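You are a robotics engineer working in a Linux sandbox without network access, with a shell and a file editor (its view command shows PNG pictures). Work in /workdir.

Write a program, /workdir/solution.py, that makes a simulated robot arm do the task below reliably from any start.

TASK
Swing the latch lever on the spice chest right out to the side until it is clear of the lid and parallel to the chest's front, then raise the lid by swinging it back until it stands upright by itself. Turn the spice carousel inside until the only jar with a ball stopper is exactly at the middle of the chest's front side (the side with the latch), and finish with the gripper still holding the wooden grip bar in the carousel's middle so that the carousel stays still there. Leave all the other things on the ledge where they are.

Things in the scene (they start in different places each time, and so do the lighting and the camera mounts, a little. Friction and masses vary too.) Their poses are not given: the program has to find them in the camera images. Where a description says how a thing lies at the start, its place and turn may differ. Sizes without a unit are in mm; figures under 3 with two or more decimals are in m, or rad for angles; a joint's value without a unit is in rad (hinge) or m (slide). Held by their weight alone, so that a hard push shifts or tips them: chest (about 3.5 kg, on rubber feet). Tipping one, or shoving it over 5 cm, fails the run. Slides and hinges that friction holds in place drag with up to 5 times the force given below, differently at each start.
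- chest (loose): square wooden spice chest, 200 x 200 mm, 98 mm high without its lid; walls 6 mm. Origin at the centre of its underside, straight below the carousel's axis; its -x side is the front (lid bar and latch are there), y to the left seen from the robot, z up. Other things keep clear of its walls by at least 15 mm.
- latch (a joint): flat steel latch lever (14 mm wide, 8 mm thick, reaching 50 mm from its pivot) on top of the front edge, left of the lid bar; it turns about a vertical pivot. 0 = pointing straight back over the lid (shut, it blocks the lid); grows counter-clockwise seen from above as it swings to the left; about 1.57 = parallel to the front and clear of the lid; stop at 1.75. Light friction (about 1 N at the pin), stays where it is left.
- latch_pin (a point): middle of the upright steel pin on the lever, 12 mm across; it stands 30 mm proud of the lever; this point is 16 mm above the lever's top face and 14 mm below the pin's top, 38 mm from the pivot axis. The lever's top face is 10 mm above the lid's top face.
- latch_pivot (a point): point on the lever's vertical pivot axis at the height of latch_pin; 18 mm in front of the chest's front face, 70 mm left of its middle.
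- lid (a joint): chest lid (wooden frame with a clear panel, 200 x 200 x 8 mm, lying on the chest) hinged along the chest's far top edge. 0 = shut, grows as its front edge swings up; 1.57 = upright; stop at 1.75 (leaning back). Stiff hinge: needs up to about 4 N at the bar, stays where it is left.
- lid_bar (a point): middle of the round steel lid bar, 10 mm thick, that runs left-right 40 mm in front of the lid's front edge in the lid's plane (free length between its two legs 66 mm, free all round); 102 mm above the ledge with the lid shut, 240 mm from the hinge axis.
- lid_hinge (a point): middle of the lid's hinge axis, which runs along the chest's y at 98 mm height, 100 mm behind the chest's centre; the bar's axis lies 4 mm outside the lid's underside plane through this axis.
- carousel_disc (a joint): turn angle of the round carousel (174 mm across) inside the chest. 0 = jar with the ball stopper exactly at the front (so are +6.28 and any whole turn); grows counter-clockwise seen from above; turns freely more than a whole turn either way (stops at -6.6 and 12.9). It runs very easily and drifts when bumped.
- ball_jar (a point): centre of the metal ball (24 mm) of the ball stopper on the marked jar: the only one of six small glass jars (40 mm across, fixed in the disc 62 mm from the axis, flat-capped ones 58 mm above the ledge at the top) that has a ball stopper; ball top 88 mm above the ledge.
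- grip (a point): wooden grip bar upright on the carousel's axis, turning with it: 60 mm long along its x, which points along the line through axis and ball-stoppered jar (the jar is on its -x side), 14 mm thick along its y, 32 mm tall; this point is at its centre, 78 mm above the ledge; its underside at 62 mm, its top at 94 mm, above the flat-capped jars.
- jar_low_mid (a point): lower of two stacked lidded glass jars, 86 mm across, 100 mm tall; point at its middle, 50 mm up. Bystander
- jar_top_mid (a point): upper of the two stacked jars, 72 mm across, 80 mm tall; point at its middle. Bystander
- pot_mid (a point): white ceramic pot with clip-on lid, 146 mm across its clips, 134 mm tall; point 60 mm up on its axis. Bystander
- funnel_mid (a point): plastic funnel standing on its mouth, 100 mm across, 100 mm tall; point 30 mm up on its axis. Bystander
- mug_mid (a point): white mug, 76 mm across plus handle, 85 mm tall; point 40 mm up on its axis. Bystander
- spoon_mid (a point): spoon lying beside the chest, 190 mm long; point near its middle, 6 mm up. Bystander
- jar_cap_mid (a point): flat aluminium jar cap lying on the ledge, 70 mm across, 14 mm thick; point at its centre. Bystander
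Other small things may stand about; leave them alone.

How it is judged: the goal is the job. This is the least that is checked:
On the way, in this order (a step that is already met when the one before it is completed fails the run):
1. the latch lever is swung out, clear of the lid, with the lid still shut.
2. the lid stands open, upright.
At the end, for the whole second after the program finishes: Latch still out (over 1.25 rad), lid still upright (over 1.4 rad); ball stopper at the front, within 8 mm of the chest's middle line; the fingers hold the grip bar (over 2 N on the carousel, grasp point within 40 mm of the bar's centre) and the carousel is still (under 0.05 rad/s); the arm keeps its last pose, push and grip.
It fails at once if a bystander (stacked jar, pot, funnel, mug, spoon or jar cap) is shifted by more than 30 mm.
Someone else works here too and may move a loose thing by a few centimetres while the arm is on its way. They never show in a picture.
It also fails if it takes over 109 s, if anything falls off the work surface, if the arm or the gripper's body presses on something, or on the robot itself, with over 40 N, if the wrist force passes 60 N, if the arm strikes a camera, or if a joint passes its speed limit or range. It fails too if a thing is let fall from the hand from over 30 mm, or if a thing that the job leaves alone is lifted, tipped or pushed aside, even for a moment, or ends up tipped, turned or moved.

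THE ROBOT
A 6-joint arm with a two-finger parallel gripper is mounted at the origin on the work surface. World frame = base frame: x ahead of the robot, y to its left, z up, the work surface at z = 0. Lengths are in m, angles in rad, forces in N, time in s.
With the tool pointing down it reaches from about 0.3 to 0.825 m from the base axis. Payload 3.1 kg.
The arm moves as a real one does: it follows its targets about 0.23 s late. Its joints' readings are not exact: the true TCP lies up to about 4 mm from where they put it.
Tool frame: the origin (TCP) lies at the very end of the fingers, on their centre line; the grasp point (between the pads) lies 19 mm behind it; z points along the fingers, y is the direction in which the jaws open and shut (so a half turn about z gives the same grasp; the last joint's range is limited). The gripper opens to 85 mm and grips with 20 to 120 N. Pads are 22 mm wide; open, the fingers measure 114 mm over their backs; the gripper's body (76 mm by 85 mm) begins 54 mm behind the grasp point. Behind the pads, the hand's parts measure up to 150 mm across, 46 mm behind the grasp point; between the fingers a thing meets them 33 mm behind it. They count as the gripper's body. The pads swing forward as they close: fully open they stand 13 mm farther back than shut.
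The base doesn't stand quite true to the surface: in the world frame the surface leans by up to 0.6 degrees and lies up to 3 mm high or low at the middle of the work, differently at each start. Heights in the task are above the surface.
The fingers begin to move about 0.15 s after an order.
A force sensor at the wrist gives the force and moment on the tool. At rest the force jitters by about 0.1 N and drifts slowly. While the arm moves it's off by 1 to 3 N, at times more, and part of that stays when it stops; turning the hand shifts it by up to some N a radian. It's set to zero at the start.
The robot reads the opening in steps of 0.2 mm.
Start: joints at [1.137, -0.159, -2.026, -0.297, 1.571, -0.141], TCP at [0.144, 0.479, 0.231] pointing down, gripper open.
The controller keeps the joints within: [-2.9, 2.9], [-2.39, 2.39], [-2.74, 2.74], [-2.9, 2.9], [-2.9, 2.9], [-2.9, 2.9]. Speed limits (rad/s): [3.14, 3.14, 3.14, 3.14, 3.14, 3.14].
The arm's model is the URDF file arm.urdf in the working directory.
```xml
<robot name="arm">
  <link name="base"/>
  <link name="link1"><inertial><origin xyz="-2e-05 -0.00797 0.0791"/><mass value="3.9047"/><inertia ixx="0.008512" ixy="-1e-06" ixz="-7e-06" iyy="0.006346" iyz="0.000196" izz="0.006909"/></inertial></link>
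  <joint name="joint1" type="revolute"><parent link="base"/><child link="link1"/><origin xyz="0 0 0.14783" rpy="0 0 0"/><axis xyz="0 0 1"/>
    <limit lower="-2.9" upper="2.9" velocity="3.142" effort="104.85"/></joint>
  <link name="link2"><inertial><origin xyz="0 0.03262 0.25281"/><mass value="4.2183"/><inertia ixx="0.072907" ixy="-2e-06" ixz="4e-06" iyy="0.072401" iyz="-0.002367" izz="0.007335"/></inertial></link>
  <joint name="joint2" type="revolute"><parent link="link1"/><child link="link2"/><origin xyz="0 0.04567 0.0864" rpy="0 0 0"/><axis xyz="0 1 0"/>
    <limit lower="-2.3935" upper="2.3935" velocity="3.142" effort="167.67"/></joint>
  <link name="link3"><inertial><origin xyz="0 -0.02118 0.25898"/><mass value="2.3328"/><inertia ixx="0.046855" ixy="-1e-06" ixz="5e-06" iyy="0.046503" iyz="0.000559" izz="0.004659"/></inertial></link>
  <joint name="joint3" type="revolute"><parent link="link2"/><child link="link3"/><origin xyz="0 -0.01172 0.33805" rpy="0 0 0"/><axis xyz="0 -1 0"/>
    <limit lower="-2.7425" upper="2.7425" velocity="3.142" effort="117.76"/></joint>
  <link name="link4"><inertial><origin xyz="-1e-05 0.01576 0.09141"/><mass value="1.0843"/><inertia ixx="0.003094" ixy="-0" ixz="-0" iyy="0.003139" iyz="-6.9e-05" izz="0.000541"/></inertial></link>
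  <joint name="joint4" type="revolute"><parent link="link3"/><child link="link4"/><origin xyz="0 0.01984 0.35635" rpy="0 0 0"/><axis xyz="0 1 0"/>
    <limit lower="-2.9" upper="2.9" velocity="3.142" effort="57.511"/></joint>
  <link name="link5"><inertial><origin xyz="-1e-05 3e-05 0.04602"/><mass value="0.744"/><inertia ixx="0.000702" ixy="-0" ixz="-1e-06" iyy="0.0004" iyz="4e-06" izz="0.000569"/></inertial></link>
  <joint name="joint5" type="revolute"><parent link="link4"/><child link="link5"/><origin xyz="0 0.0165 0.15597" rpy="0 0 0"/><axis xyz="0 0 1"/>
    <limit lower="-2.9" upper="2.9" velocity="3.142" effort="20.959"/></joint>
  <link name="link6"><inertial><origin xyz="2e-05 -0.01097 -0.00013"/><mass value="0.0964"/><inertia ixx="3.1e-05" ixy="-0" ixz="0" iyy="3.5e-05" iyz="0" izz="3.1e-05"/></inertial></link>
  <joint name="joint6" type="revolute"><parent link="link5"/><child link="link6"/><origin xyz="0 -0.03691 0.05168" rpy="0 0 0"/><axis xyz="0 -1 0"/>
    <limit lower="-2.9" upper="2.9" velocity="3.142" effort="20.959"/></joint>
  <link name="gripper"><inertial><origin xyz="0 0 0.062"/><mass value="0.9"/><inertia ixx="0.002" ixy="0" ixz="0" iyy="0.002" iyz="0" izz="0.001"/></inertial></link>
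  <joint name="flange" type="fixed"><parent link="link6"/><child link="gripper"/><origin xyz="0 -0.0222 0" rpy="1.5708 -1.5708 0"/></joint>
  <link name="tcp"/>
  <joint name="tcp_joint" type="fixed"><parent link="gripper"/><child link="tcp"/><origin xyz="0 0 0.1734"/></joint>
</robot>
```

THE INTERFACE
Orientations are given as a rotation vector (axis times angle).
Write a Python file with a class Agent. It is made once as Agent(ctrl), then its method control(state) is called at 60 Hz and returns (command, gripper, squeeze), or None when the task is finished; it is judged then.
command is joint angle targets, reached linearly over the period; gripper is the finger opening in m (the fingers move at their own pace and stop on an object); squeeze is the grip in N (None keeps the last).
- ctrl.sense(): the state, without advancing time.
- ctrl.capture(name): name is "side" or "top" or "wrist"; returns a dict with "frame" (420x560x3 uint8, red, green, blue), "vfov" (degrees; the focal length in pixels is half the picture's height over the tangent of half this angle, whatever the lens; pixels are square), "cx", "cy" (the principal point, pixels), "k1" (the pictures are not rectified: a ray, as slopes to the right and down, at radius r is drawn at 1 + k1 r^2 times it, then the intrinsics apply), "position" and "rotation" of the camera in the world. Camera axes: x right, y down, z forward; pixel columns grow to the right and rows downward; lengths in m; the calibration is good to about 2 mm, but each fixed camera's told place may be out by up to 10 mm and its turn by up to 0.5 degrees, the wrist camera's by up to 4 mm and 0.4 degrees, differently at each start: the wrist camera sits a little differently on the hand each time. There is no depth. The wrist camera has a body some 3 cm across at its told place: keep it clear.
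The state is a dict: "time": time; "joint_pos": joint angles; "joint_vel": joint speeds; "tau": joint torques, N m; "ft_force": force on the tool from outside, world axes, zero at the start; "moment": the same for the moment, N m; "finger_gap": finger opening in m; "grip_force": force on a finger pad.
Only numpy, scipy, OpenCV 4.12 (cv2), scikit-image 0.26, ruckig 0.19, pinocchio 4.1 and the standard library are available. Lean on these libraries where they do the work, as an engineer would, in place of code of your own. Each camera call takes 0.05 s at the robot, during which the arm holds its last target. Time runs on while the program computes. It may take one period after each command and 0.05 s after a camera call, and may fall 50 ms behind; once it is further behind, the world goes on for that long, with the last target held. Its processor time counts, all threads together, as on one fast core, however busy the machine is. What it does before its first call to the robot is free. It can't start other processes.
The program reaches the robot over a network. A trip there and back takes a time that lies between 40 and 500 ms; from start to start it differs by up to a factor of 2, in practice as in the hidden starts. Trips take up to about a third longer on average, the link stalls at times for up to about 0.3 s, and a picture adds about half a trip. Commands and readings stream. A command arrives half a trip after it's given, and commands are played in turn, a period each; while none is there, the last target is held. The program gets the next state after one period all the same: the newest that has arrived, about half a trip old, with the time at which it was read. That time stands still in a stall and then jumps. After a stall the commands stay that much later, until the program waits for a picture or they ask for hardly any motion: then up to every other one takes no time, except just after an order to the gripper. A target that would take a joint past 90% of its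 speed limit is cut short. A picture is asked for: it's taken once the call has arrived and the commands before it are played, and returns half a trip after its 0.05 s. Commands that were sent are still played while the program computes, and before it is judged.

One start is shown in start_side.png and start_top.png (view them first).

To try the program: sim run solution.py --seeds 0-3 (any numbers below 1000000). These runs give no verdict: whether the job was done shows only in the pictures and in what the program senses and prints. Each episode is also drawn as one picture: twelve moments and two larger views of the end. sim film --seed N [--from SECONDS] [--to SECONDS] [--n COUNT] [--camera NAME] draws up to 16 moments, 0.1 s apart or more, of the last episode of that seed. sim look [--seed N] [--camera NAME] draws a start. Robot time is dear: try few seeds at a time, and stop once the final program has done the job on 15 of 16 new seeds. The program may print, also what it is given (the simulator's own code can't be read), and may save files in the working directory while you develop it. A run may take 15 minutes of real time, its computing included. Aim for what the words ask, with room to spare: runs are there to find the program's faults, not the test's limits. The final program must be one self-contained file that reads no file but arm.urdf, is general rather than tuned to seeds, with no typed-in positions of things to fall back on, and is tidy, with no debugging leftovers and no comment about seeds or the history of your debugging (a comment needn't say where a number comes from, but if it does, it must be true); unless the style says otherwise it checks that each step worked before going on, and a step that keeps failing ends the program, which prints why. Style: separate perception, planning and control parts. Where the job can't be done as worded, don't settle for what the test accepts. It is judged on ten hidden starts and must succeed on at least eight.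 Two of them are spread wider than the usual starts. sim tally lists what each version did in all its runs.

View /workdir/start_side.png

View /workdir/start_top.png

```bash
cd /workdir; ls -la; cat arm.urdf | head -50; sim --help; sim run --help; sim look --help; sim film --help; nproc; python3 --version
```

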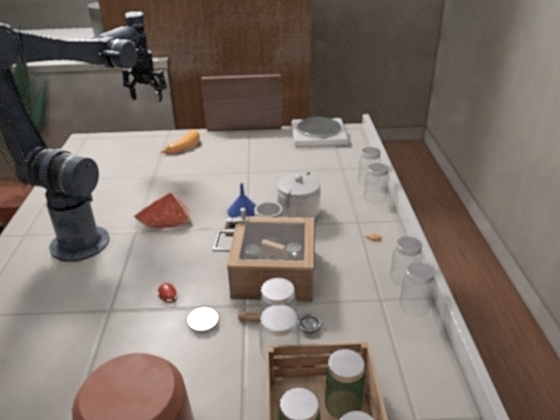

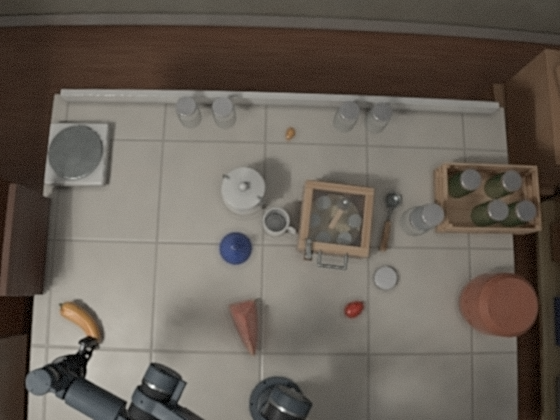

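```text
total 640
drwxr-xr-x  3 agent agent   4096 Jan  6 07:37 .
drwxr-xr-x 23 root  root    4096 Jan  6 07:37 ..
-rw-r--r--  1 agent agent   3044 Jan  1  1970 arm.urdf
drwxr-xr-x  2 agent agent   4096 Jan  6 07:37 pics
-rw-r--r--  1 agent agent 310850 Jan  1  1970 start_side.png
-rw-r--r--  1 agent agent 324674 Jan  1  1970 start_top.png
<robot name="arm">
  <link name="base"/>
  <link name="link1"><inertial><origin xyz="-2e-05 -0.00797 0.0791"/><mass value="3.9047"/><inertia ixx="0.008512" ixy="-1e-06" ixz="-7e-06" iyy="0.006346" iyz="0.000196" izz="0.006909"/></inertial></link>
  <joint name="joint1" type="revolute"><parent link="base"/><child link="link1"/><origin xyz="0 0 0.14783" rpy="0 0 0"/><axis xyz="0 0 1"/>
    <limit lower="-2.9" upper="2.9" velocity="3.142" effort="104.85"/></joint>
  <link name="link2"><inertial><origin xyz="0 0.03262 0.25281"/><mass value="4.2183"/><inertia ixx="0.072907" ixy="-2e-06" ixz="4e-06" iyy="0.072401" iyz="-0.002367" izz="0.007335"/></inertial></link>
  <joint name="joint2" type="revolute"><parent link="link1"/><child link="link2"/><origin xyz="0 0.04567 0.0864" rpy="0 0 0"/><axis xyz="0 1 0"/>
    <limit lower="-2.3935" upper="2.3935" velocity="3.142" effort="167.67"/></joint>
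  <link name="link3"><inertial><origin xyz="0 -0.02118 0.25898"/><mass value="2.3328"/><inertia ixx="0.046855" ixy="-1e-06" ixz="5e-06" iyy="0.046503" iyz="0.000559" izz="0.004659"/></inertial></link>
  <joint name="joint3" type="revolute"><parent link="link2"/><child link="link3"/><origin xyz="0 -0.01172 0.33805" rpy="0 0 0"/><axis xyz="0 -1 0"/>
    <limit lower="-2.7425" upper="2.7425" velocity="3.142" effort="117.76"/></joint>
  <link name="link4"><inertial><origin xyz="-1e-05 0.01576 0.09141"/><mass value="1.0843"/><inertia ixx="0.003094" ixy="-0" ixz="-0" iyy="0.003139" iyz="-6.9e-05" izz="0.000541"/></inertial></link>
  <joint name="joint4" type="revolute"><parent link="link3"/><child link="link4"/><origin xyz="0 0.01984 0.35635" rpy="0 0 0"/><axis xyz="0 1 0"/>
    <limit lower="-2.9" upper="2.9" velocity="3.142" effort="57.511"/></joint>
  <link name="link5"><inertial><origin xyz="-1e-05 3e-05 0.04602"/><mass value="0.744"/><inertia ixx="0.000702" ixy="-0" ixz="-1e-06" iyy="0.0004" iyz="4e-06" izz="0.000569"/></inertial></link>
  <joint name="joint5" type="revolute"><parent link="link4"/><child link="link5"/><origin xyz="0 0.0165 0.15597" rpy="0 0 0"/><axis xyz="0 0 1"/>
    <limit lower="-2.9" upper="2.9" velocity="3.142" effort="20.959"/></joint>
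  <link name="link6"><inertial><origin xyz="2e-05 -0.01097 -0.00013"/><mass value="0.0964"/><inertia ixx="3.1e-05" ixy="-0" ixz="0" iyy="3.5e-05" iyz="0" izz="3.1e-05"/></inertial></link>
  <joint name="joint6" type="revolute"><parent link="link5"/><child link="link6"/><origin xyz="0 -0.03691 0.05168" rpy="0 0 0"/><axis xyz="0 -1 0"/>
    <limit lower="-2.9" upper="2.9" velocity="3.142" effort="20.959"/></joint>
  <link name="gripper"><inertial><origin xyz="0 0 0.062"/><mass value="0.9"/><inertia ixx="0.002" ixy="0" ixz="0" iyy="0.002" iyz="0" izz="0.001"/></inertial></link>
  <joint name="flange" type="fixed"><parent link="link6"/><child link="gripper"/><origin xyz="0 -0.0222 0" rpy="1.5708 -1.5708 0"/></joint>
  <link name="tcp"/>
  <joint name="tcp_joint" type="fixed"><parent link="gripper"/><child link="tcp"/><origin xyz="0 0 0.1734"/></joint>
</robot>usage: sim [-h] {run,look,film,tally} ...

positional arguments:
  {run,look,film,tally}

options:
  -h, --help            show this help message and exit
usage: sim run [-h] [--seeds SEEDS] [--film] program

positional arguments:
  program

options:
  -h, --help     show this help message and exit
  --seeds SEEDS
  --film
usage: sim look [-h] [--seed SEED] [--camera CAMERA]

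options:
  -h, --help       show this help message and exit
  --seed SEED
  --camera CAMERA
usage: sim film [-h] [--seed SEED] [--from START] [--to STOP] [--n N]
                [--camera CAMERA]

options:
  -h, --help       show this help message and exit
  --seed SEED
  --from START
  --to STOP
  --n N
  --camera CAMERA
4
Python 3.13.15
```

```bash
cd /workdir; for s in 0 1 2 3; do sim look --seed $s; done; sim look --seed 0 --camera wrist; ls -la pics; sim tally
```

```text
picture: /workdir/pics/look_1.png
picture: /workdir/pics/look_2.png
picture: /workdir/pics/look_3.png
picture: /workdir/pics/look_4.png
picture: /workdir/pics/look_5.png
total 1472
drwxr-xr-x 2 agent agent   4096 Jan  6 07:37 .
drwxr-xr-x 3 agent agent   4096 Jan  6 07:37 ..
-rw-r--r-- 1 agent agent 302143 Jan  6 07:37 look_1.png
-rw-r--r-- 1 agent agent 302662 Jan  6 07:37 look_2.png
-rw-r--r-- 1 agent agent 302165 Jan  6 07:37 look_3.png
-rw-r--r-- 1 agent agent 299190 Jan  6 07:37 look_4.png
-rw-r--r-- 1 agent agent 283731 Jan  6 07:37 look_5.png
no runs yet
```

```bash
cd /workdir; python3 -c "
import cv2,numpy as np
im=[cv2.imread(f'pics/look_{i}.png') for i in range(1,6)]
print([i.shape for i in im])
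cv2.imwrite('pics/m.png',np.vstack([np.hstack(im[:2]),np.hstack(im[2:4]),np.hstack([im[4],im[4]])]))"
```

View /workdir/pics/m.png

```text
[(420, 560, 3), (420, 560, 3), (420, 560, 3), (420, 560, 3), (420, 560, 3)]
```

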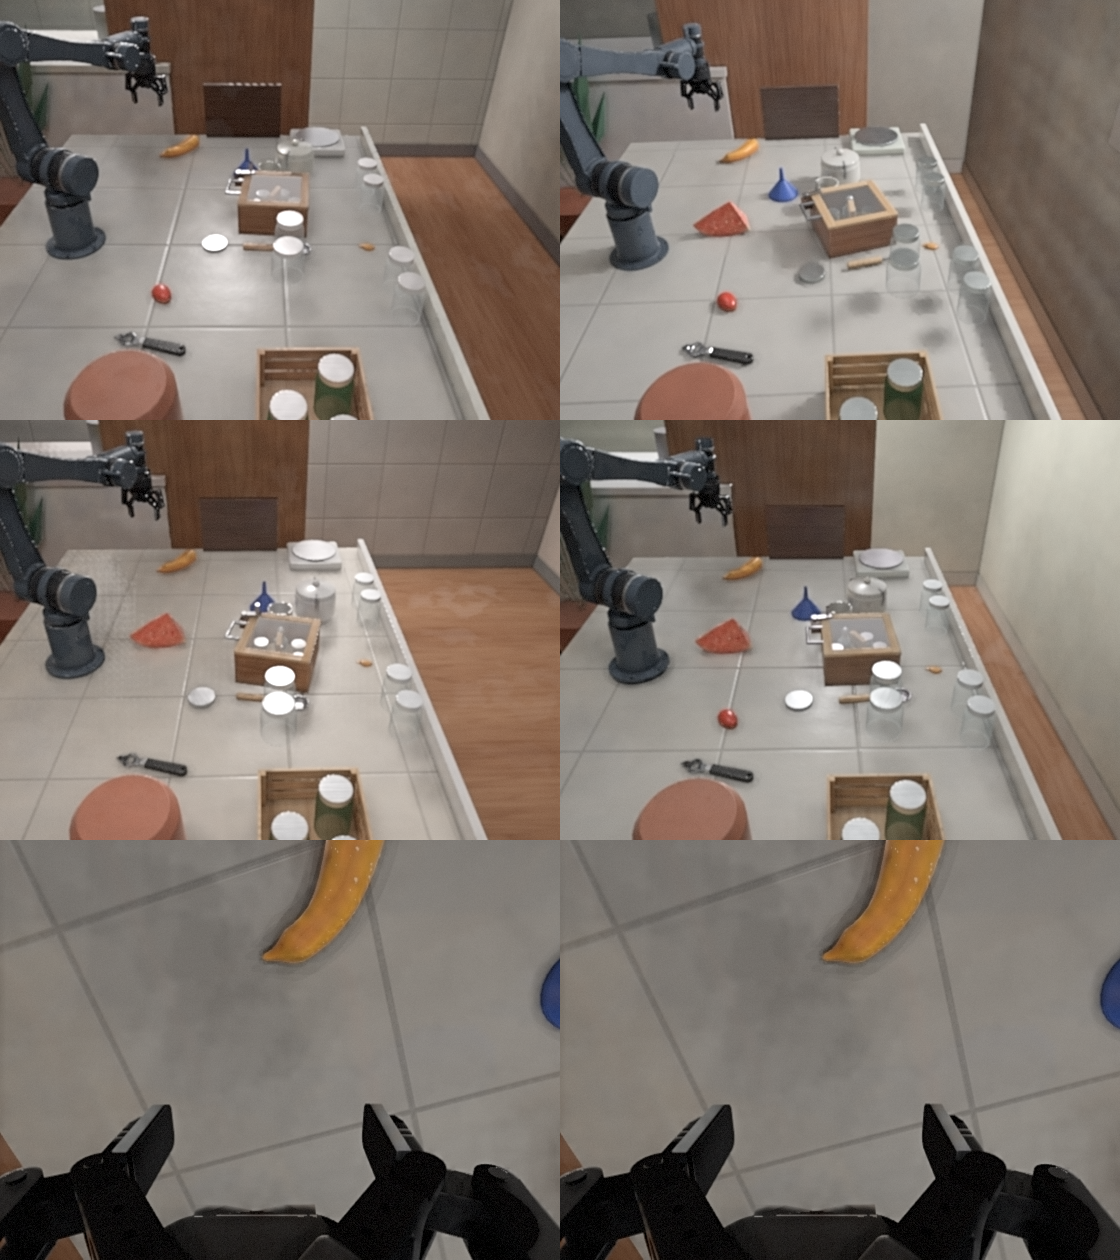

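```bash
cd /workdir; mkdir -p dev data; cat > dev/probe0.py <<'E'
import numpy as np, pickle, time, os
class Agent:
    def __init__(s, ctrl):
        s.c=ctrl; s.n=0
    def control(s, st):
        if s.n==0:
            d={}
            print(st)
            for n in ('top','side','wrist'):
                d[n]=s.c.capture(n); print(n,{k:v for k,v in d[n].items() if k!='frame'}, s.c.sense()['time'])
            d['st']=st
            k=len([f for f in os.listdir('data') if f.startswith('p0_')])
            pickle.dump(d,open(f'data/p0_{time.time():.2f}.pkl','wb'))
            s.q=st['joint_pos']
        s.n+=1
        if s.n>3: return None
        print(st['time'])
        return s.q,0.085,None
E
sim run dev/probe0.py --seeds 0-7; ls data pics
```

```text
seed 0: ran (2.53 s)
  peaks (forces smoothed over 0.04 s; joint_speed as a share of its limit): {'wrist_N': 0.08, 'joint_speed': 0.0}
  printed:
    {'time': 0.0, 'joint_pos': array([ 1.137352  , -0.15850585, -2.03286135, -0.28941828,  1.57277016,
           -0.14106415]), 'joint_vel': array([ 7.52211470e-04, -1.36848246e-03, -1.81341385e-03, -5.28540294e-04,
           -1.66464789e-03, -3.16026688e-06]), 'tau': array([ 1.27856668e-02, -2.36476069e+01,  1.81899073e+01, -4.45584190e+00,
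           -3.81590408e-03,  1.30565235e-02]), 'ft_force': array([0., 0., 0.]), 'moment': array([-3.64793986e-05, -5.13276792e-04,  3.10486469e-04]), 'grip_force': 0.0, 'finger_gap': 0.085434}
    top {'vfov': 47.961823120390854, 'cx': 278.8673573456388, 'cy': 209.61454574527042, 'k1': -0.11565620957665995, 'position': array([0.34081238, 0.00957131, 1.44223578]), 'rotation': array([-2.12126116,  2.14374412, -0.17438144])} 0.2417
    side {'vfov': 44.566132613006026, 'cx': 275.3364154633587, 'cy': 207.30953415814784, 'k1': -0.011639351833802988, 'position': array([ 0.53672784, -1.19904899,  0.85446481]), 'rotation': array([-2.12083055,  0.01694897, -0.01614458])} 0.625
    wrist {'vfov': 66.87181272060471, 'cx': 286.3009563642135, 'cy': 204.72656765416966, 'k1': 0.011007376490720868, 'position': array([0.17339111, 0.54287824, 0.36833183]), 'rotation': array([ 2.81532045, -0.41396231, -0.06966286])} 0.9667
    0.0
    0.9833
    1.0
seed 1: ran (2.21 s)
  peaks (forces smoothed over 0.04 s; joint_speed as a share of its limit): {'wrist_N': 0.05, 'joint_speed': 0.0}
  printed:
    {'time': 0.0, 'joint_pos': array([ 1.13938141, -0.15847655, -2.03290073, -0.28945115,  1.57295056,
           -0.14098589]), 'joint_vel': array([ 4.41989508e-05, -5.60659001e-04, -1.56927819e-03,  3.13048885e-04,
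            2.30895966e-03,  1.45733490e-03]), 'tau': array([ -0.10011309, -23.46317303,  18.23971271,  -4.45612587,
             0.02701902,   0.03014865]), 'ft_force': array([0., 0., 0.]), 'moment': array([0.00594917, 0.00396588, 0.00224171]), 'grip_force': 0.0, 'finger_gap': 0.085434}
    top {'vfov': 47.961823120390854, 'cx': 278.8673573456388, 'cy': 209.61454574527042, 'k1': -0.11565620957665995, 'position': array([0.33018973, 0.03048069, 1.45926768]), 'rotation': array([-2.11043107,  2.15389193, -0.17218943])} 0.1833
    side {'vfov': 44.566132613006026, 'cx': 275.3364154633587, 'cy': 207.30953415814784, 'k1': -0.011639351833802988, 'position': array([ 0.54349678, -1.17988194,  0.87415436]), 'rotation': array([-2.13997436,  0.06224207,  0.01264062])} 0.4333
    wrist {'vfov': 66.87181272060471, 'cx': 286.3009563642135, 'cy': 204.72656765416966, 'k1': 0.011007376490720868, 'position': array([0.17229255, 0.54323027, 0.3683334 ]), 'rotation': array([ 2.81574746, -0.41111268, -0.06947312])} 0.7167
    0.0
    0.7333
    0.75
seed 2: ran (2.46 s)
  peaks (forces smoothed over 0.04 s; joint_speed as a share of its limit): {'wrist_N': 0.04, 'joint_speed': 0.0}
  printed:
    {'time': 0.0, 'joint_pos': array([ 1.13678807, -0.15850686, -2.02641781, -0.28922715,  1.57242382,
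           -0.14096185]), 'joint_vel': array([-0.00135348, -0.00140132,  0.00261493,  0.00030666,  0.00094565,
           -0.00124868]), 'tau': array([ 4.15156574e-02, -2.38177664e+01,  2.75189944e+01, -4.61972678e+00,
           -1.23111199e-05, -2.31338545e-02]), 'ft_force': array([0., 0., 0.]), 'moment': array([-9.13265074e-05,  8.64284409e-04,  6.51751213e-04]), 'grip_force': 0.0, 'finger_gap': 0.085434}
    top {'vfov': 47.961823120390854, 'cx': 278.8673573456388, 'cy': 209.61454574527042, 'k1': -0.11565620957665995, 'position': array([0.33046512, 0.03454668, 1.46635611]), 'rotation': array([-2.15264112,  2.1203372 , -0.2026153 ])} 0.275
    side {'vfov': 44.566132613006026, 'cx': 275.3364154633587, 'cy': 207.30953415814784, 'k1': -0.011639351833802988, 'position': array([ 0.53207346, -1.18014936,  0.88696635]), 'rotation': array([-2.15029831,  0.02139251, -0.03357959])} 0.6
    wrist {'vfov': 66.87181272060471, 'cx': 286.3009563642135, 'cy': 204.72656765416966, 'k1': 0.011007376490720868, 'position': array([0.17429704, 0.54394603, 0.37242021]), 'rotation': array([ 2.8213148 , -0.41594626, -0.06685669])} 0.9333
    0.0
    0.95
    0.9667
seed 3: ran (2.24 s)
  peaks (forces smoothed over 0.04 s; joint_speed as a share of its limit): {'wrist_N': 1.19, 'joint_speed': 0.01}
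  printed:
    {'time': 0.0, 'joint_pos': array([ 1.13268165, -0.15324229, -2.03282768, -0.28944458,  1.57177193,
           -0.14100146]), 'joint_vel': array([-0.00182161,  0.02652555, -0.02483735,  0.01711805, -0.00034944,
           -0.00119192]), 'tau': array([ 1.53577795e-01, -1.42105199e+01,  1.81585495e+01, -4.44142307e+00,
            2.38579480e-02, -4.50624024e-03]), 'ft_force': array([0., 0., 0.]), 'moment': array([-0.00468345,  0.00073356,  0.00357031]), 'grip_force': 0.0, 'finger_gap': 0.085434}
    top {'vfov': 47.961823120390854, 'cx': 278.8673573456388, 'cy': 209.61454574527042, 'k1': -0.11565620957665995, 'position': array([0.33106698, 0.02395659, 1.46279783]), 'rotation': array([-2.16194008,  2.11282096, -0.15858273])} 0.1917
    side {'vfov': 44.566132613006026, 'cx': 275.3364154633587, 'cy': 207.30953415814784, 'k1': -0.011639351833802988, 'position': array([ 0.50752111, -1.16905468,  0.85493886]), 'rotation': array([-2.13502294,  0.01769015, -0.03721328])} 0.4583
    wrist {'vfov': 66.87181272060471, 'cx': 286.3009563642135, 'cy': 204.72656765416966, 'k1': 0.011007376490720868, 'position': array([0.17646454, 0.54260422, 0.36501334]), 'rotation': array([ 2.80844469, -0.42010868, -0.07152358])} 0.75
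    0.0
    0.7583
    0.775
seed 4: ran (2.34 s)
  peaks (forces smoothed over 0.04 s; joint_speed as a share of its limit): {'wrist_N': 1.18, 'joint_speed': 0.01}
  printed:
    {'time': 0.0, 'joint_pos': array([ 1.14148365, -0.1532506 , -2.03279907, -0.28943896,  1.5726398 ,
           -0.14100339]), 'joint_vel': array([ 0.00512095,  0.02693079, -0.02455465,  0.0141573 , -0.00072572,
            0.00042097]), 'tau': array([-7.25939529e-02, -1.39884149e+01,  1.82005549e+01, -4.46071269e+00,
           -3.21264901e-02, -1.75534905e-02]), 'ft_force': array([0., 0., 0.]), 'moment': array([ 0.00083081, -0.00155389,  0.00727143]), 'grip_force': 0.0, 'finger_gap': 0.085434}
    top {'vfov': 47.961823120390854, 'cx': 278.8673573456388, 'cy': 209.61454574527042, 'k1': -0.11565620957665995, 'position': array([0.32857281, 0.01857579, 1.46348284]), 'rotation': array([-2.13658976,  2.1189606 , -0.16973239])} 0.2417
    side {'vfov': 44.566132613006026, 'cx': 275.3364154633587, 'cy': 207.30953415814784, 'k1': -0.011639351833802988, 'position': array([ 0.55694799, -1.20730824,  0.89331399]), 'rotation': array([-2.13710088, -0.01092767,  0.01546105])} 0.5
    wrist {'vfov': 66.87181272060471, 'cx': 286.3009563642135, 'cy': 204.72656765416966, 'k1': 0.011007376490720868, 'position': array([0.17141509, 0.54427028, 0.36544012]), 'rotation': array([ 2.81120876, -0.40717909, -0.07050459])} 0.8167
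    0.0
    0.8333
    0.85
seed 5: ran (2.76 s)
  peaks (forces smoothed over 0.04 s; joint_speed as a share of its limit): {'wrist_N': 0.07, 'joint_speed': 0.0}
  printed:
    {'time': 0.0, 'joint_pos': array([ 1.13747742, -0.15850873, -2.0329038 , -0.28946723,  1.57294078,
           -0.14104085]), 'joint_vel': array([ 2.67415464e-04,  1.19311013e-03, -1.04952655e-03, -2.25936795e-03,
            2.95643550e-04, -9.27471322e-05]), 'tau': array([ 5.25632640e-03, -2.38712793e+01,  1.81441403e+01, -4.42900759e+00,
           -3.95797537e-02,  1.51212737e-02]), 'ft_force': array([0., 0., 0.]), 'moment': array([-0.00699796, -0.00246126, -0.00059702]), 'grip_force': 0.0, 'finger_gap': 0.085434}
    top {'vfov': 47.961823120390854, 'cx': 278.8673573456388, 'cy': 209.61454574527042, 'k1': -0.11565620957665995, 'position': array([0.33040698, 0.02777953, 1.44720504]), 'rotation': array([-2.11898708,  2.15819988, -0.18330099])} 0.45
    side {'vfov': 44.566132613006026, 'cx': 275.3364154633587, 'cy': 207.30953415814784, 'k1': -0.011639351833802988, 'position': array([ 0.51724661, -1.19158561,  0.86986083]), 'rotation': array([-2.11598235e+00,  5.60060986e-02, -1.71262186e-03])} 0.8167
    wrist {'vfov': 66.87181272060471, 'cx': 286.3009563642135, 'cy': 204.72656765416966, 'k1': 0.011007376490720868, 'position': array([0.1733385 , 0.54289762, 0.36832856]), 'rotation': array([ 2.81537236, -0.41382328, -0.06985352])} 1.175
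    0.0
    1.1917
    1.2083
seed 6: ran (2.63 s)
  peaks (forces smoothed over 0.04 s; joint_speed as a share of its limit): {'wrist_N': 0.06, 'joint_speed': 0.0}
  printed:
    {'time': 0.0, 'joint_pos': array([ 1.13922425, -0.15851206, -2.03290137, -0.28943834,  1.57293562,
           -0.14096695]), 'joint_vel': array([-0.00093267,  0.00075455, -0.0002345 , -0.00074515, -0.00053206,
            0.00036293]), 'tau': array([-1.07701982e-01, -2.35853820e+01,  1.82144432e+01, -4.41826385e+00,
            2.53167481e-02,  1.45128747e-02]), 'ft_force': array([0., 0., 0.]), 'moment': array([ 0.00086555, -0.00468314,  0.0032292 ]), 'grip_force': 0.0, 'finger_gap': 0.085434}
    top {'vfov': 47.961823120390854, 'cx': 278.8673573456388, 'cy': 209.61454574527042, 'k1': -0.11565620957665995, 'position': array([0.36590818, 0.01268848, 1.4570099 ]), 'rotation': array([-2.16126011,  2.13008484, -0.16256268])} 0.2417
    side {'vfov': 44.566132613006026, 'cx': 275.3364154633587, 'cy': 207.30953415814784, 'k1': -0.011639351833802988, 'position': array([ 0.54133294, -1.19148123,  0.87542422]), 'rotation': array([-2.12284673, -0.01603709, -0.02225357])} 0.5667
    wrist {'vfov': 66.87181272060471, 'cx': 286.3009563642135, 'cy': 204.72656765416966, 'k1': 0.011007376490720868, 'position': array([0.17235589, 0.54320921, 0.36833146]), 'rotation': array([ 2.81572826, -0.41128004, -0.06953957])} 0.8917
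    0.0
    0.9083
    0.925
seed 7: ran (2.24 s)
  peaks (forces smoothed over 0.04 s; joint_speed as a share of its limit): {'wrist_N': 0.07, 'joint_speed': 0.0}
  printed:
    {'time': 0.0, 'joint_pos': array([ 1.13634716, -0.15311895, -2.02652632, -0.28924955,  1.57164766,
           -0.14103116]), 'joint_vel': array([-0.00067022, -0.00013698,  0.00215312,  0.00074146,  0.00191986,
           -0.00138442]), 'tau': array([ 7.97890485e-02, -1.42272491e+01,  2.74553695e+01, -4.57213714e+00,
           -2.33379385e-02, -4.47558403e-02]), 'ft_force': array([0., 0., 0.]), 'moment': array([ 0.00551873, -0.0019236 , -0.00509547]), 'grip_force': 0.0, 'finger_gap': 0.085434}
    top {'vfov': 47.961823120390854, 'cx': 278.8673573456388, 'cy': 209.61454574527042, 'k1': -0.11565620957665995, 'position': array([0.30714232, 0.00642592, 1.44267495]), 'rotation': array([-2.14553257,  2.08252324, -0.17744062])} 0.1833
    side {'vfov': 44.566132613006026, 'cx': 275.3364154633587, 'cy': 207.30953415814784, 'k1': -0.011639351833802988, 'position': array([ 0.51305328, -1.20342928,  0.87273326]), 'rotation': array([-2.13080845,  0.04798922,  0.00261045])} 0.4917
    wrist {'vfov': 66.87181272060471, 'cx': 286.3009563642135, 'cy': 204.72656765416966, 'k1': 0.011007376490720868, 'position': array([0.17490075, 0.5445128 , 0.36930518]), 'rotation': array([ 2.81575186, -0.41573822, -0.06793733])} 0.725
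    0.0
    0.7583
    0.775
seed 0 drawn, picture: /workdir/pics/film_8_0.png
seed 1 drawn, picture: /workdir/pics/film_8_1.png
seed 2 drawn, picture: /workdir/pics/film_8_2.png
seed 3 drawn, picture: /workdir/pics/film_8_3.png
seed 4 drawn, picture: /workdir/pics/film_8_4.png
seed 5 drawn, picture: /workdir/pics/film_8_5.png
seed 6 drawn, picture: /workdir/pics/film_8_6.png
seed 7 drawn, picture: /workdir/pics/film_8_7.png
8 run
data:
p0_1799221079.98.pkl
p0_1799221080.03.pkl
p0_1799221080.16.pkl
p0_1799221080.62.pkl
p0_1799221085.21.pkl
p0_1799221085.46.pkl
p0_1799221085.81.pkl
p0_1799221086.39.pkl

pics:
film_8_0.png
film_8_1.png
film_8_2.png
film_8_3.png
film_8_4.png
film_8_5.png
film_8_6.png
film_8_7.png
look_1.png
look_2.png
look_3.png
look_4.png
look_5.png
m.png
```

```bash
cd /workdir; cat > dev/a0.py <<'E'
import pickle,glob,cv2,numpy as np,pinocchio as pin
from scipy.spatial.transform import Rotation as R
np.set_printoptions(precision=4,suppress=True)
m=pin.buildModelFromUrdf('arm.urdf');d=m.createData();fid=m.getFrameId('tcp')
ims=[]
for f in sorted(glob.glob('data/p0_*')):
    D=pickle.load(open(f,'rb'))
    pin.framesForwardKinematics(m,d,D['st']['joint_pos']);T=d.oMf[fid]
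    w=D['wrist']
    print(T.translation,T.rotation.T@(w['position']-T.translation),R.from_matrix(T.rotation.T@R.from_rotvec(w['rotation']).as_matrix()).as_rotvec())
    ims.append(cv2.resize(D['top']['frame'][110:330,130:450,::-1],None,fx=2,fy=2,interpolation=cv2.INTER_CUBIC))
print(T.rotation, T.rotation.T@R.from_rotvec(w['rotation']).as_matrix())
cv2.imwrite('pics/m.png',np.vstack([np.hstack(ims[i:i+2]) for i in (0,2,4,6)]))
E
python3 dev/a0.py
```

View /workdir/pics/m.png

```text
[0.1444 0.4745 0.2235] [ 0.0717  0.0102 -0.1429] [-0.2236 -0.2255  1.5595]
[0.141  0.4756 0.2261] [ 0.0717  0.01   -0.1433] [-0.2231 -0.2249  1.5593]
[0.142  0.4753 0.2261] [ 0.0717  0.01   -0.1433] [-0.2231 -0.2249  1.5593]
[0.1433 0.4772 0.2296] [ 0.0718  0.01   -0.1434] [-0.2229 -0.2247  1.5593]
[0.1401 0.4759 0.2236] [ 0.0718  0.0099 -0.1433] [-0.2231 -0.2248  1.5592]
[0.1411 0.4756 0.2261] [ 0.0718  0.01   -0.1433] [-0.2231 -0.2249  1.5592]
[0.1419 0.4754 0.2261] [ 0.0718  0.01   -0.1433] [-0.2231 -0.2249  1.5593]
[0.1436 0.477  0.2269] [ 0.0718  0.01   -0.1434] [-0.223  -0.2247  1.5593]
[[ 0.2892  0.9572 -0.0064]
 [ 0.9572 -0.2893 -0.0118]
 [-0.0131 -0.0027 -0.9999]] [[-0.0003 -0.9596 -0.2813]
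 [ 1.      0.     -0.0011]
 [ 0.0011 -0.2813  0.9596]]
```

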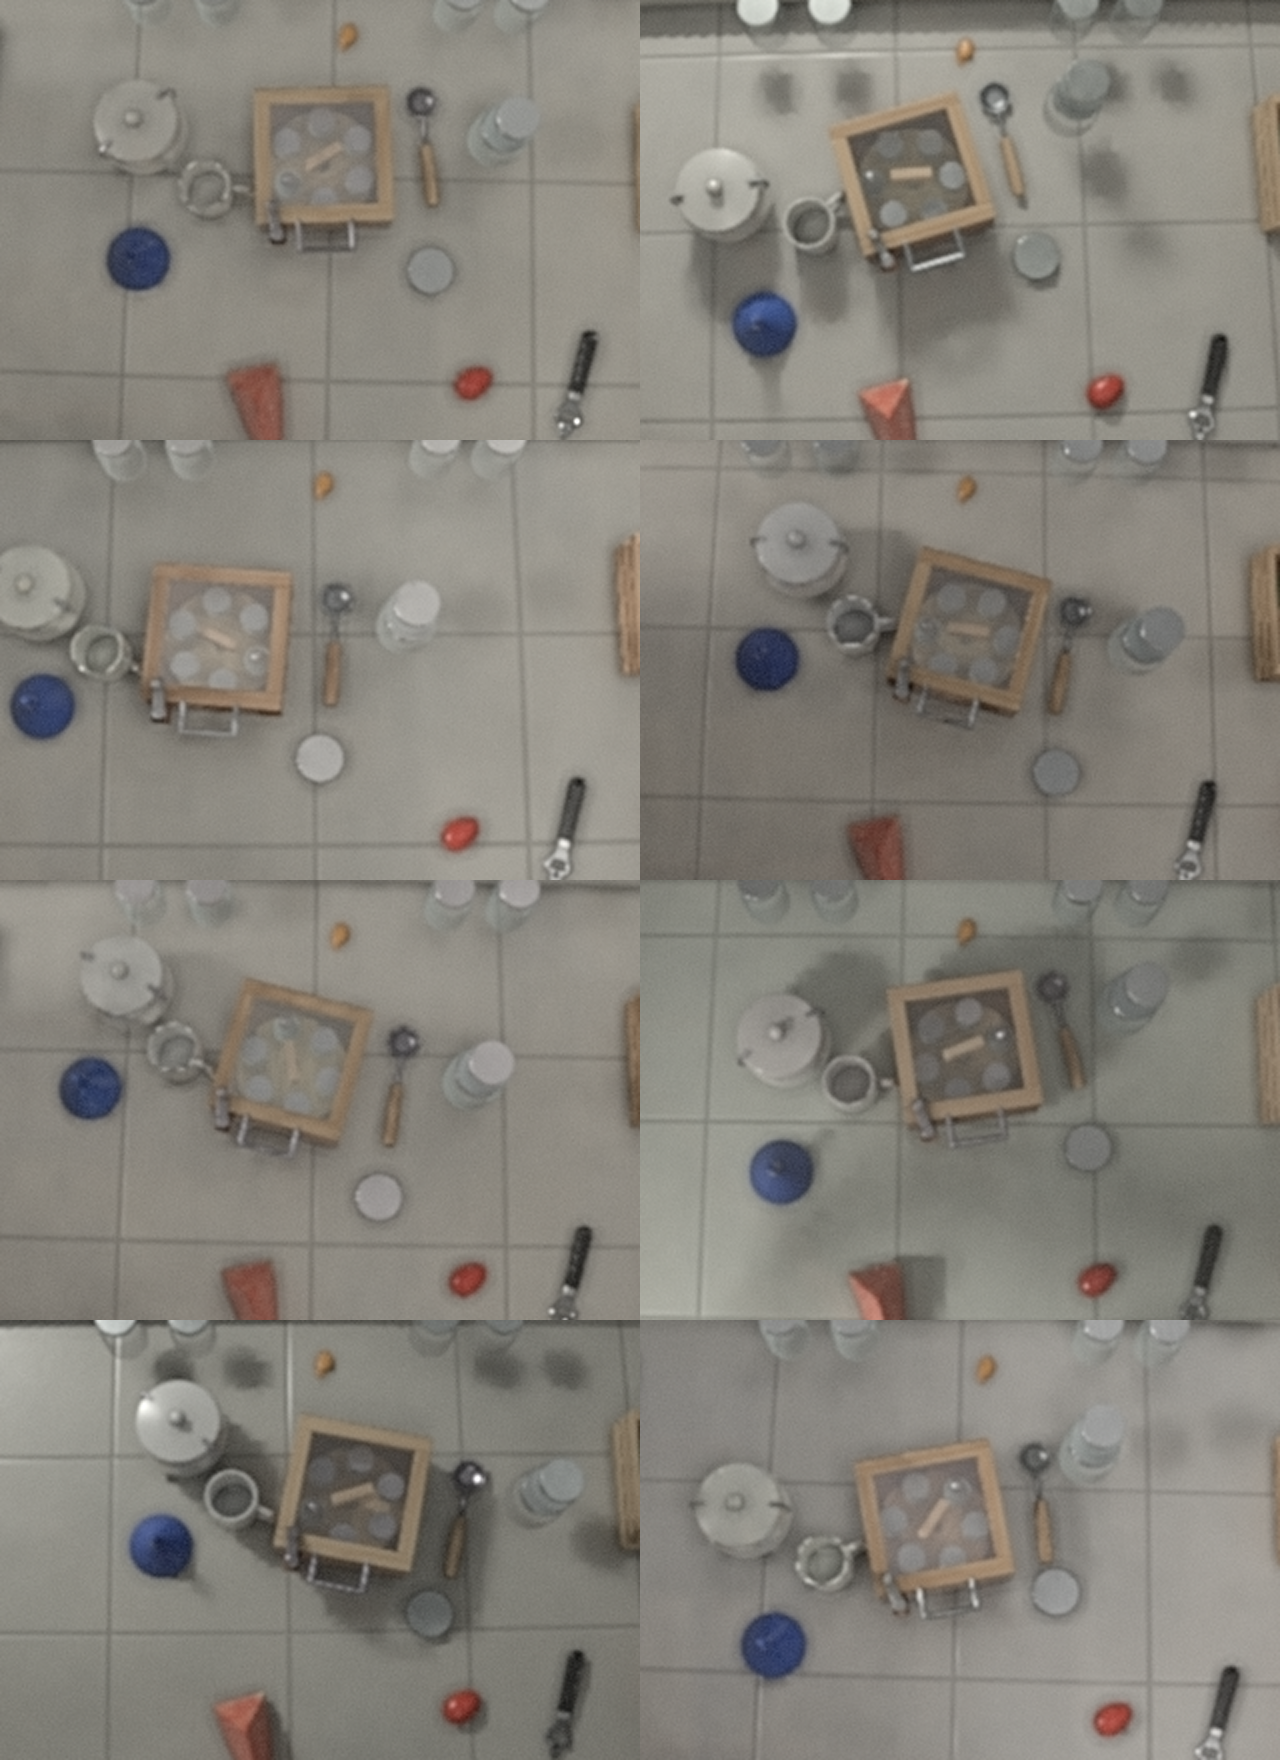

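```bash
cd /workdir; cat > dev/base.py <<'E'
import numpy as np, cv2, pinocchio as pin
from scipy.spatial.transform import Rotation as Rot
DT=1/60
class View:
    def __init__(s,d):
        s.image=d['frame']; s.f=s.image.shape[0]/2/np.tan(np.radians(d['vfov'])/2)
        s.c=np.array([d['cx'],d['cy']]); s.k1=d['k1']; s.p=np.array(d['position']); s.R=Rot.from_rotvec(d['rotation']).as_matrix()
    def project(s,P):
        c=(P-s.p)@s.R; u=c[...,:2]/c[...,2:]
        return u*(1+s.k1*(u*u).sum(-1,keepdims=True))*s.f+s.c
    def sample(s,P,img=None):
        u=s.project(P).astype(np.float32)
        return cv2.remap(s.image if img is None else img,u[...,0],u[...,1],cv2.INTER_LINEAR)
def wood(img):
    f=img.astype(np.float32); return (f[...,0]-f[...,2])/(f.sum(-1)+30)
def coarse(v):
    r=0.004
    xs=np.arange(0.15,1.0,r); ys=np.arange(-0.6,0.6,r)
    X,Y=np.meshgrid(xs,ys,indexing='ij')
    w=wood(v.sample(np.stack([X,Y,0*X+0.106],-1)))
    w=np.clip(w-np.median(w),0,0.1)
    g=np.arange(-42,43)*r; A,B=np.meshgrid(g,g,indexing='ij'); res=[]
    for a in np.radians(np.arange(-45,45,3)):
        d=np.maximum(abs(A*np.cos(a)+B*np.sin(a)),abs(-A*np.sin(a)+B*np.cos(a)))
        ring=((d>0.084)&(d<0.1)); out=(d>0.106)&(d<0.122); inn=(d<0.078)&(d>0.06)
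        k=(ring/ring.sum()-0.6*out/out.sum()-0.4*inn/inn.sum()).astype(np.float32)
        sc=cv2.filter2D(w,-1,k); i=np.unravel_index(sc.argmax(),sc.shape)
        res.append((sc[i],xs[i[0]],ys[i[1]],a))
    return max(res)
class Arm:
    def __init__(s):
        s.m=pin.buildModelFromUrdf('arm.urdf'); s.d=s.m.createData(); s.f=s.m.getFrameId('tcp')
    def fk(s,q):
        pin.framesForwardKinematics(s.m,s.d,q); T=s.d.oMf[s.f]; return T.translation.copy(),T.rotation.copy()
    def ik(s,p,yaw,q):
        c,n=np.cos(yaw),np.sin(yaw); R=np.array([[c,n,0],[n,-c,0],[0,0,-1.]]); q=q.copy()
        for _ in range(50):
            a,b=s.fk(q); e=np.r_[p-a,pin.log3(R@b.T)]
            if abs(e).max()<1e-6: break
            J=pin.computeFrameJacobian(s.m,s.d,q,s.f,pin.LOCAL_WORLD_ALIGNED)
            dq=np.linalg.solve(J.T@J+1e-6*np.eye(6),J.T@e); q+=dq*min(1,0.3/abs(dq).max())
        return q
def Rz(a): return Rot.from_rotvec([0,0,a]).as_matrix()
E
cat > dev/t.py <<'E'
import sys,glob,pickle; sys.path.insert(0,'dev')
from base import *
for f in sorted(glob.glob('data/p0_*')):
    print(np.round(coarse(View(pickle.load(open(f,'rb'))['top'])),3))
E
python3 dev/t.py
cat dev/base.py > dev/probe1.py; cat >> dev/probe1.py <<'E'
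import pickle,time
class Agent:
    def __init__(s,c):
        s.c=c; s.arm=Arm(); s.g=s.run(); s.log=[]; s.shots=[]; s.gap=0.085
    def control(s,st):
        s.st=st
        try: next(s.g)
        except StopIteration:
            pickle.dump((s.shots,s.log),open(f'data/p1_{time.time():.2f}.pkl','wb')); return None
        s.log.append((st,s.q.copy())); return s.q,s.gap,None
    def mj(s,q,T):
        q0=s.q.copy(); n=int(T*60)
        for i in range(1,n+1):
            u=i/n; s.q=q0+(q-q0)*u**3*(10-15*u+6*u*u); yield
    def wait(s,T):
        for i in range(int(T*60)): yield
    def shot(s,n):
        d=s.c.capture(n); d['name']=n; d['st']=s.c.sense(); d['qc']=s.q.copy(); s.shots.append(d); return View(d)
    def run(s):
        s.q=s.st['joint_pos'].copy()
        _,x,y,a=coarse(s.shot('top')); C=np.array([x,y,0]); R=Rz(a); print(x,y,a)
        for p,yaw,T in [((-0.02,0.04,0.29),-np.pi/2,3),((-0.02,-0.04,0.29),np.pi/2,2.8),((-0.06,0.0,0.30),0,1.8),((-0.08,0.07,0.19),0,1.5),((-0.14,0.0,0.19),np.pi/2,1.8),((-0.25,0.2,0.3),np.pi/2,2)]:
            q=s.arm.ik(C+R@np.array(p),a+yaw,s.q)
            if T==2.8: q=s.arm.ik(C+R@np.array(p),a+yaw,s.arm.ik(C+R@np.array(p),a,s.q))
            yield from s.mj(q,T); yield from s.wait(0.7); s.shot('wrist')
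        print(coarse(s.shot('top'))); s.shot('side')
        yield
E
sim run dev/probe1.py --seeds 0-3
```

```text
[0.057 0.61  0.    0.   ]
[0.054 0.598 0.076 0.262]
[ 0.063  0.574  0.132 -0.105]
[ 0.063  0.59  -0.028 -0.262]
[ 0.057  0.594  0.048 -0.262]
[ 0.047  0.618 -0.028  0.157]
[ 0.045  0.59  -0.064 -0.209]
[0.067 0.566 0.044 0.209]
seed 0: ran (21.96 s, 0.17 s of it while the program computed)
  peaks (forces smoothed over 0.04 s; joint_speed as a share of its limit): {'wrist_N': 1.93, 'joint_speed': 0.69}
  printed:
    0.5740000000000004 0.13200000000000067 -0.10471975511965978
    (np.float32(0.063298024), np.float64(0.5740000000000004), np.float64(0.13200000000000067), np.float64(-0.10471975511965978))
seed 1: ran (20.99 s, 0.17 s of it while the program computed)
  peaks (forces smoothed over 0.04 s; joint_speed as a share of its limit): {'wrist_N': 1.68, 'joint_speed': 0.69}
  printed:
    0.5980000000000004 0.07600000000000062 0.2617993877991494
    (np.float32(0.05427062), np.float64(0.5980000000000004), np.float64(0.07600000000000062), np.float64(0.2617993877991494))
seed 2: ran (21.75 s, 0.16 s of it while the program computed)
  peaks (forces smoothed over 0.04 s; joint_speed as a share of its limit): {'wrist_N': 1.86, 'joint_speed': 0.69}
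  printed:
    0.5900000000000004 -0.02799999999999947 -0.2617993877991494
    (np.float32(0.06258606), np.float64(0.5900000000000004), np.float64(-0.02799999999999947), np.float64(-0.2617993877991494))
seed 3: ran (21.09 s, 0.17 s of it while the program computed)
  peaks (forces smoothed over 0.04 s; joint_speed as a share of its limit): {'wrist_N': 2.38, 'joint_speed': 0.69}
  printed:
    0.6100000000000004 5.551115123125783e-16 0.0
    (np.float32(0.05695645), np.float64(0.6100000000000004), np.float64(5.551115123125783e-16), np.float64(0.0))
seed 0 drawn, picture: /workdir/pics/film_12_0.png
seed 1 drawn, picture: /workdir/pics/film_12_1.png
seed 2 drawn, picture: /workdir/pics/film_12_2.png
seed 3 drawn, picture: /workdir/pics/film_12_3.png
4 run
```

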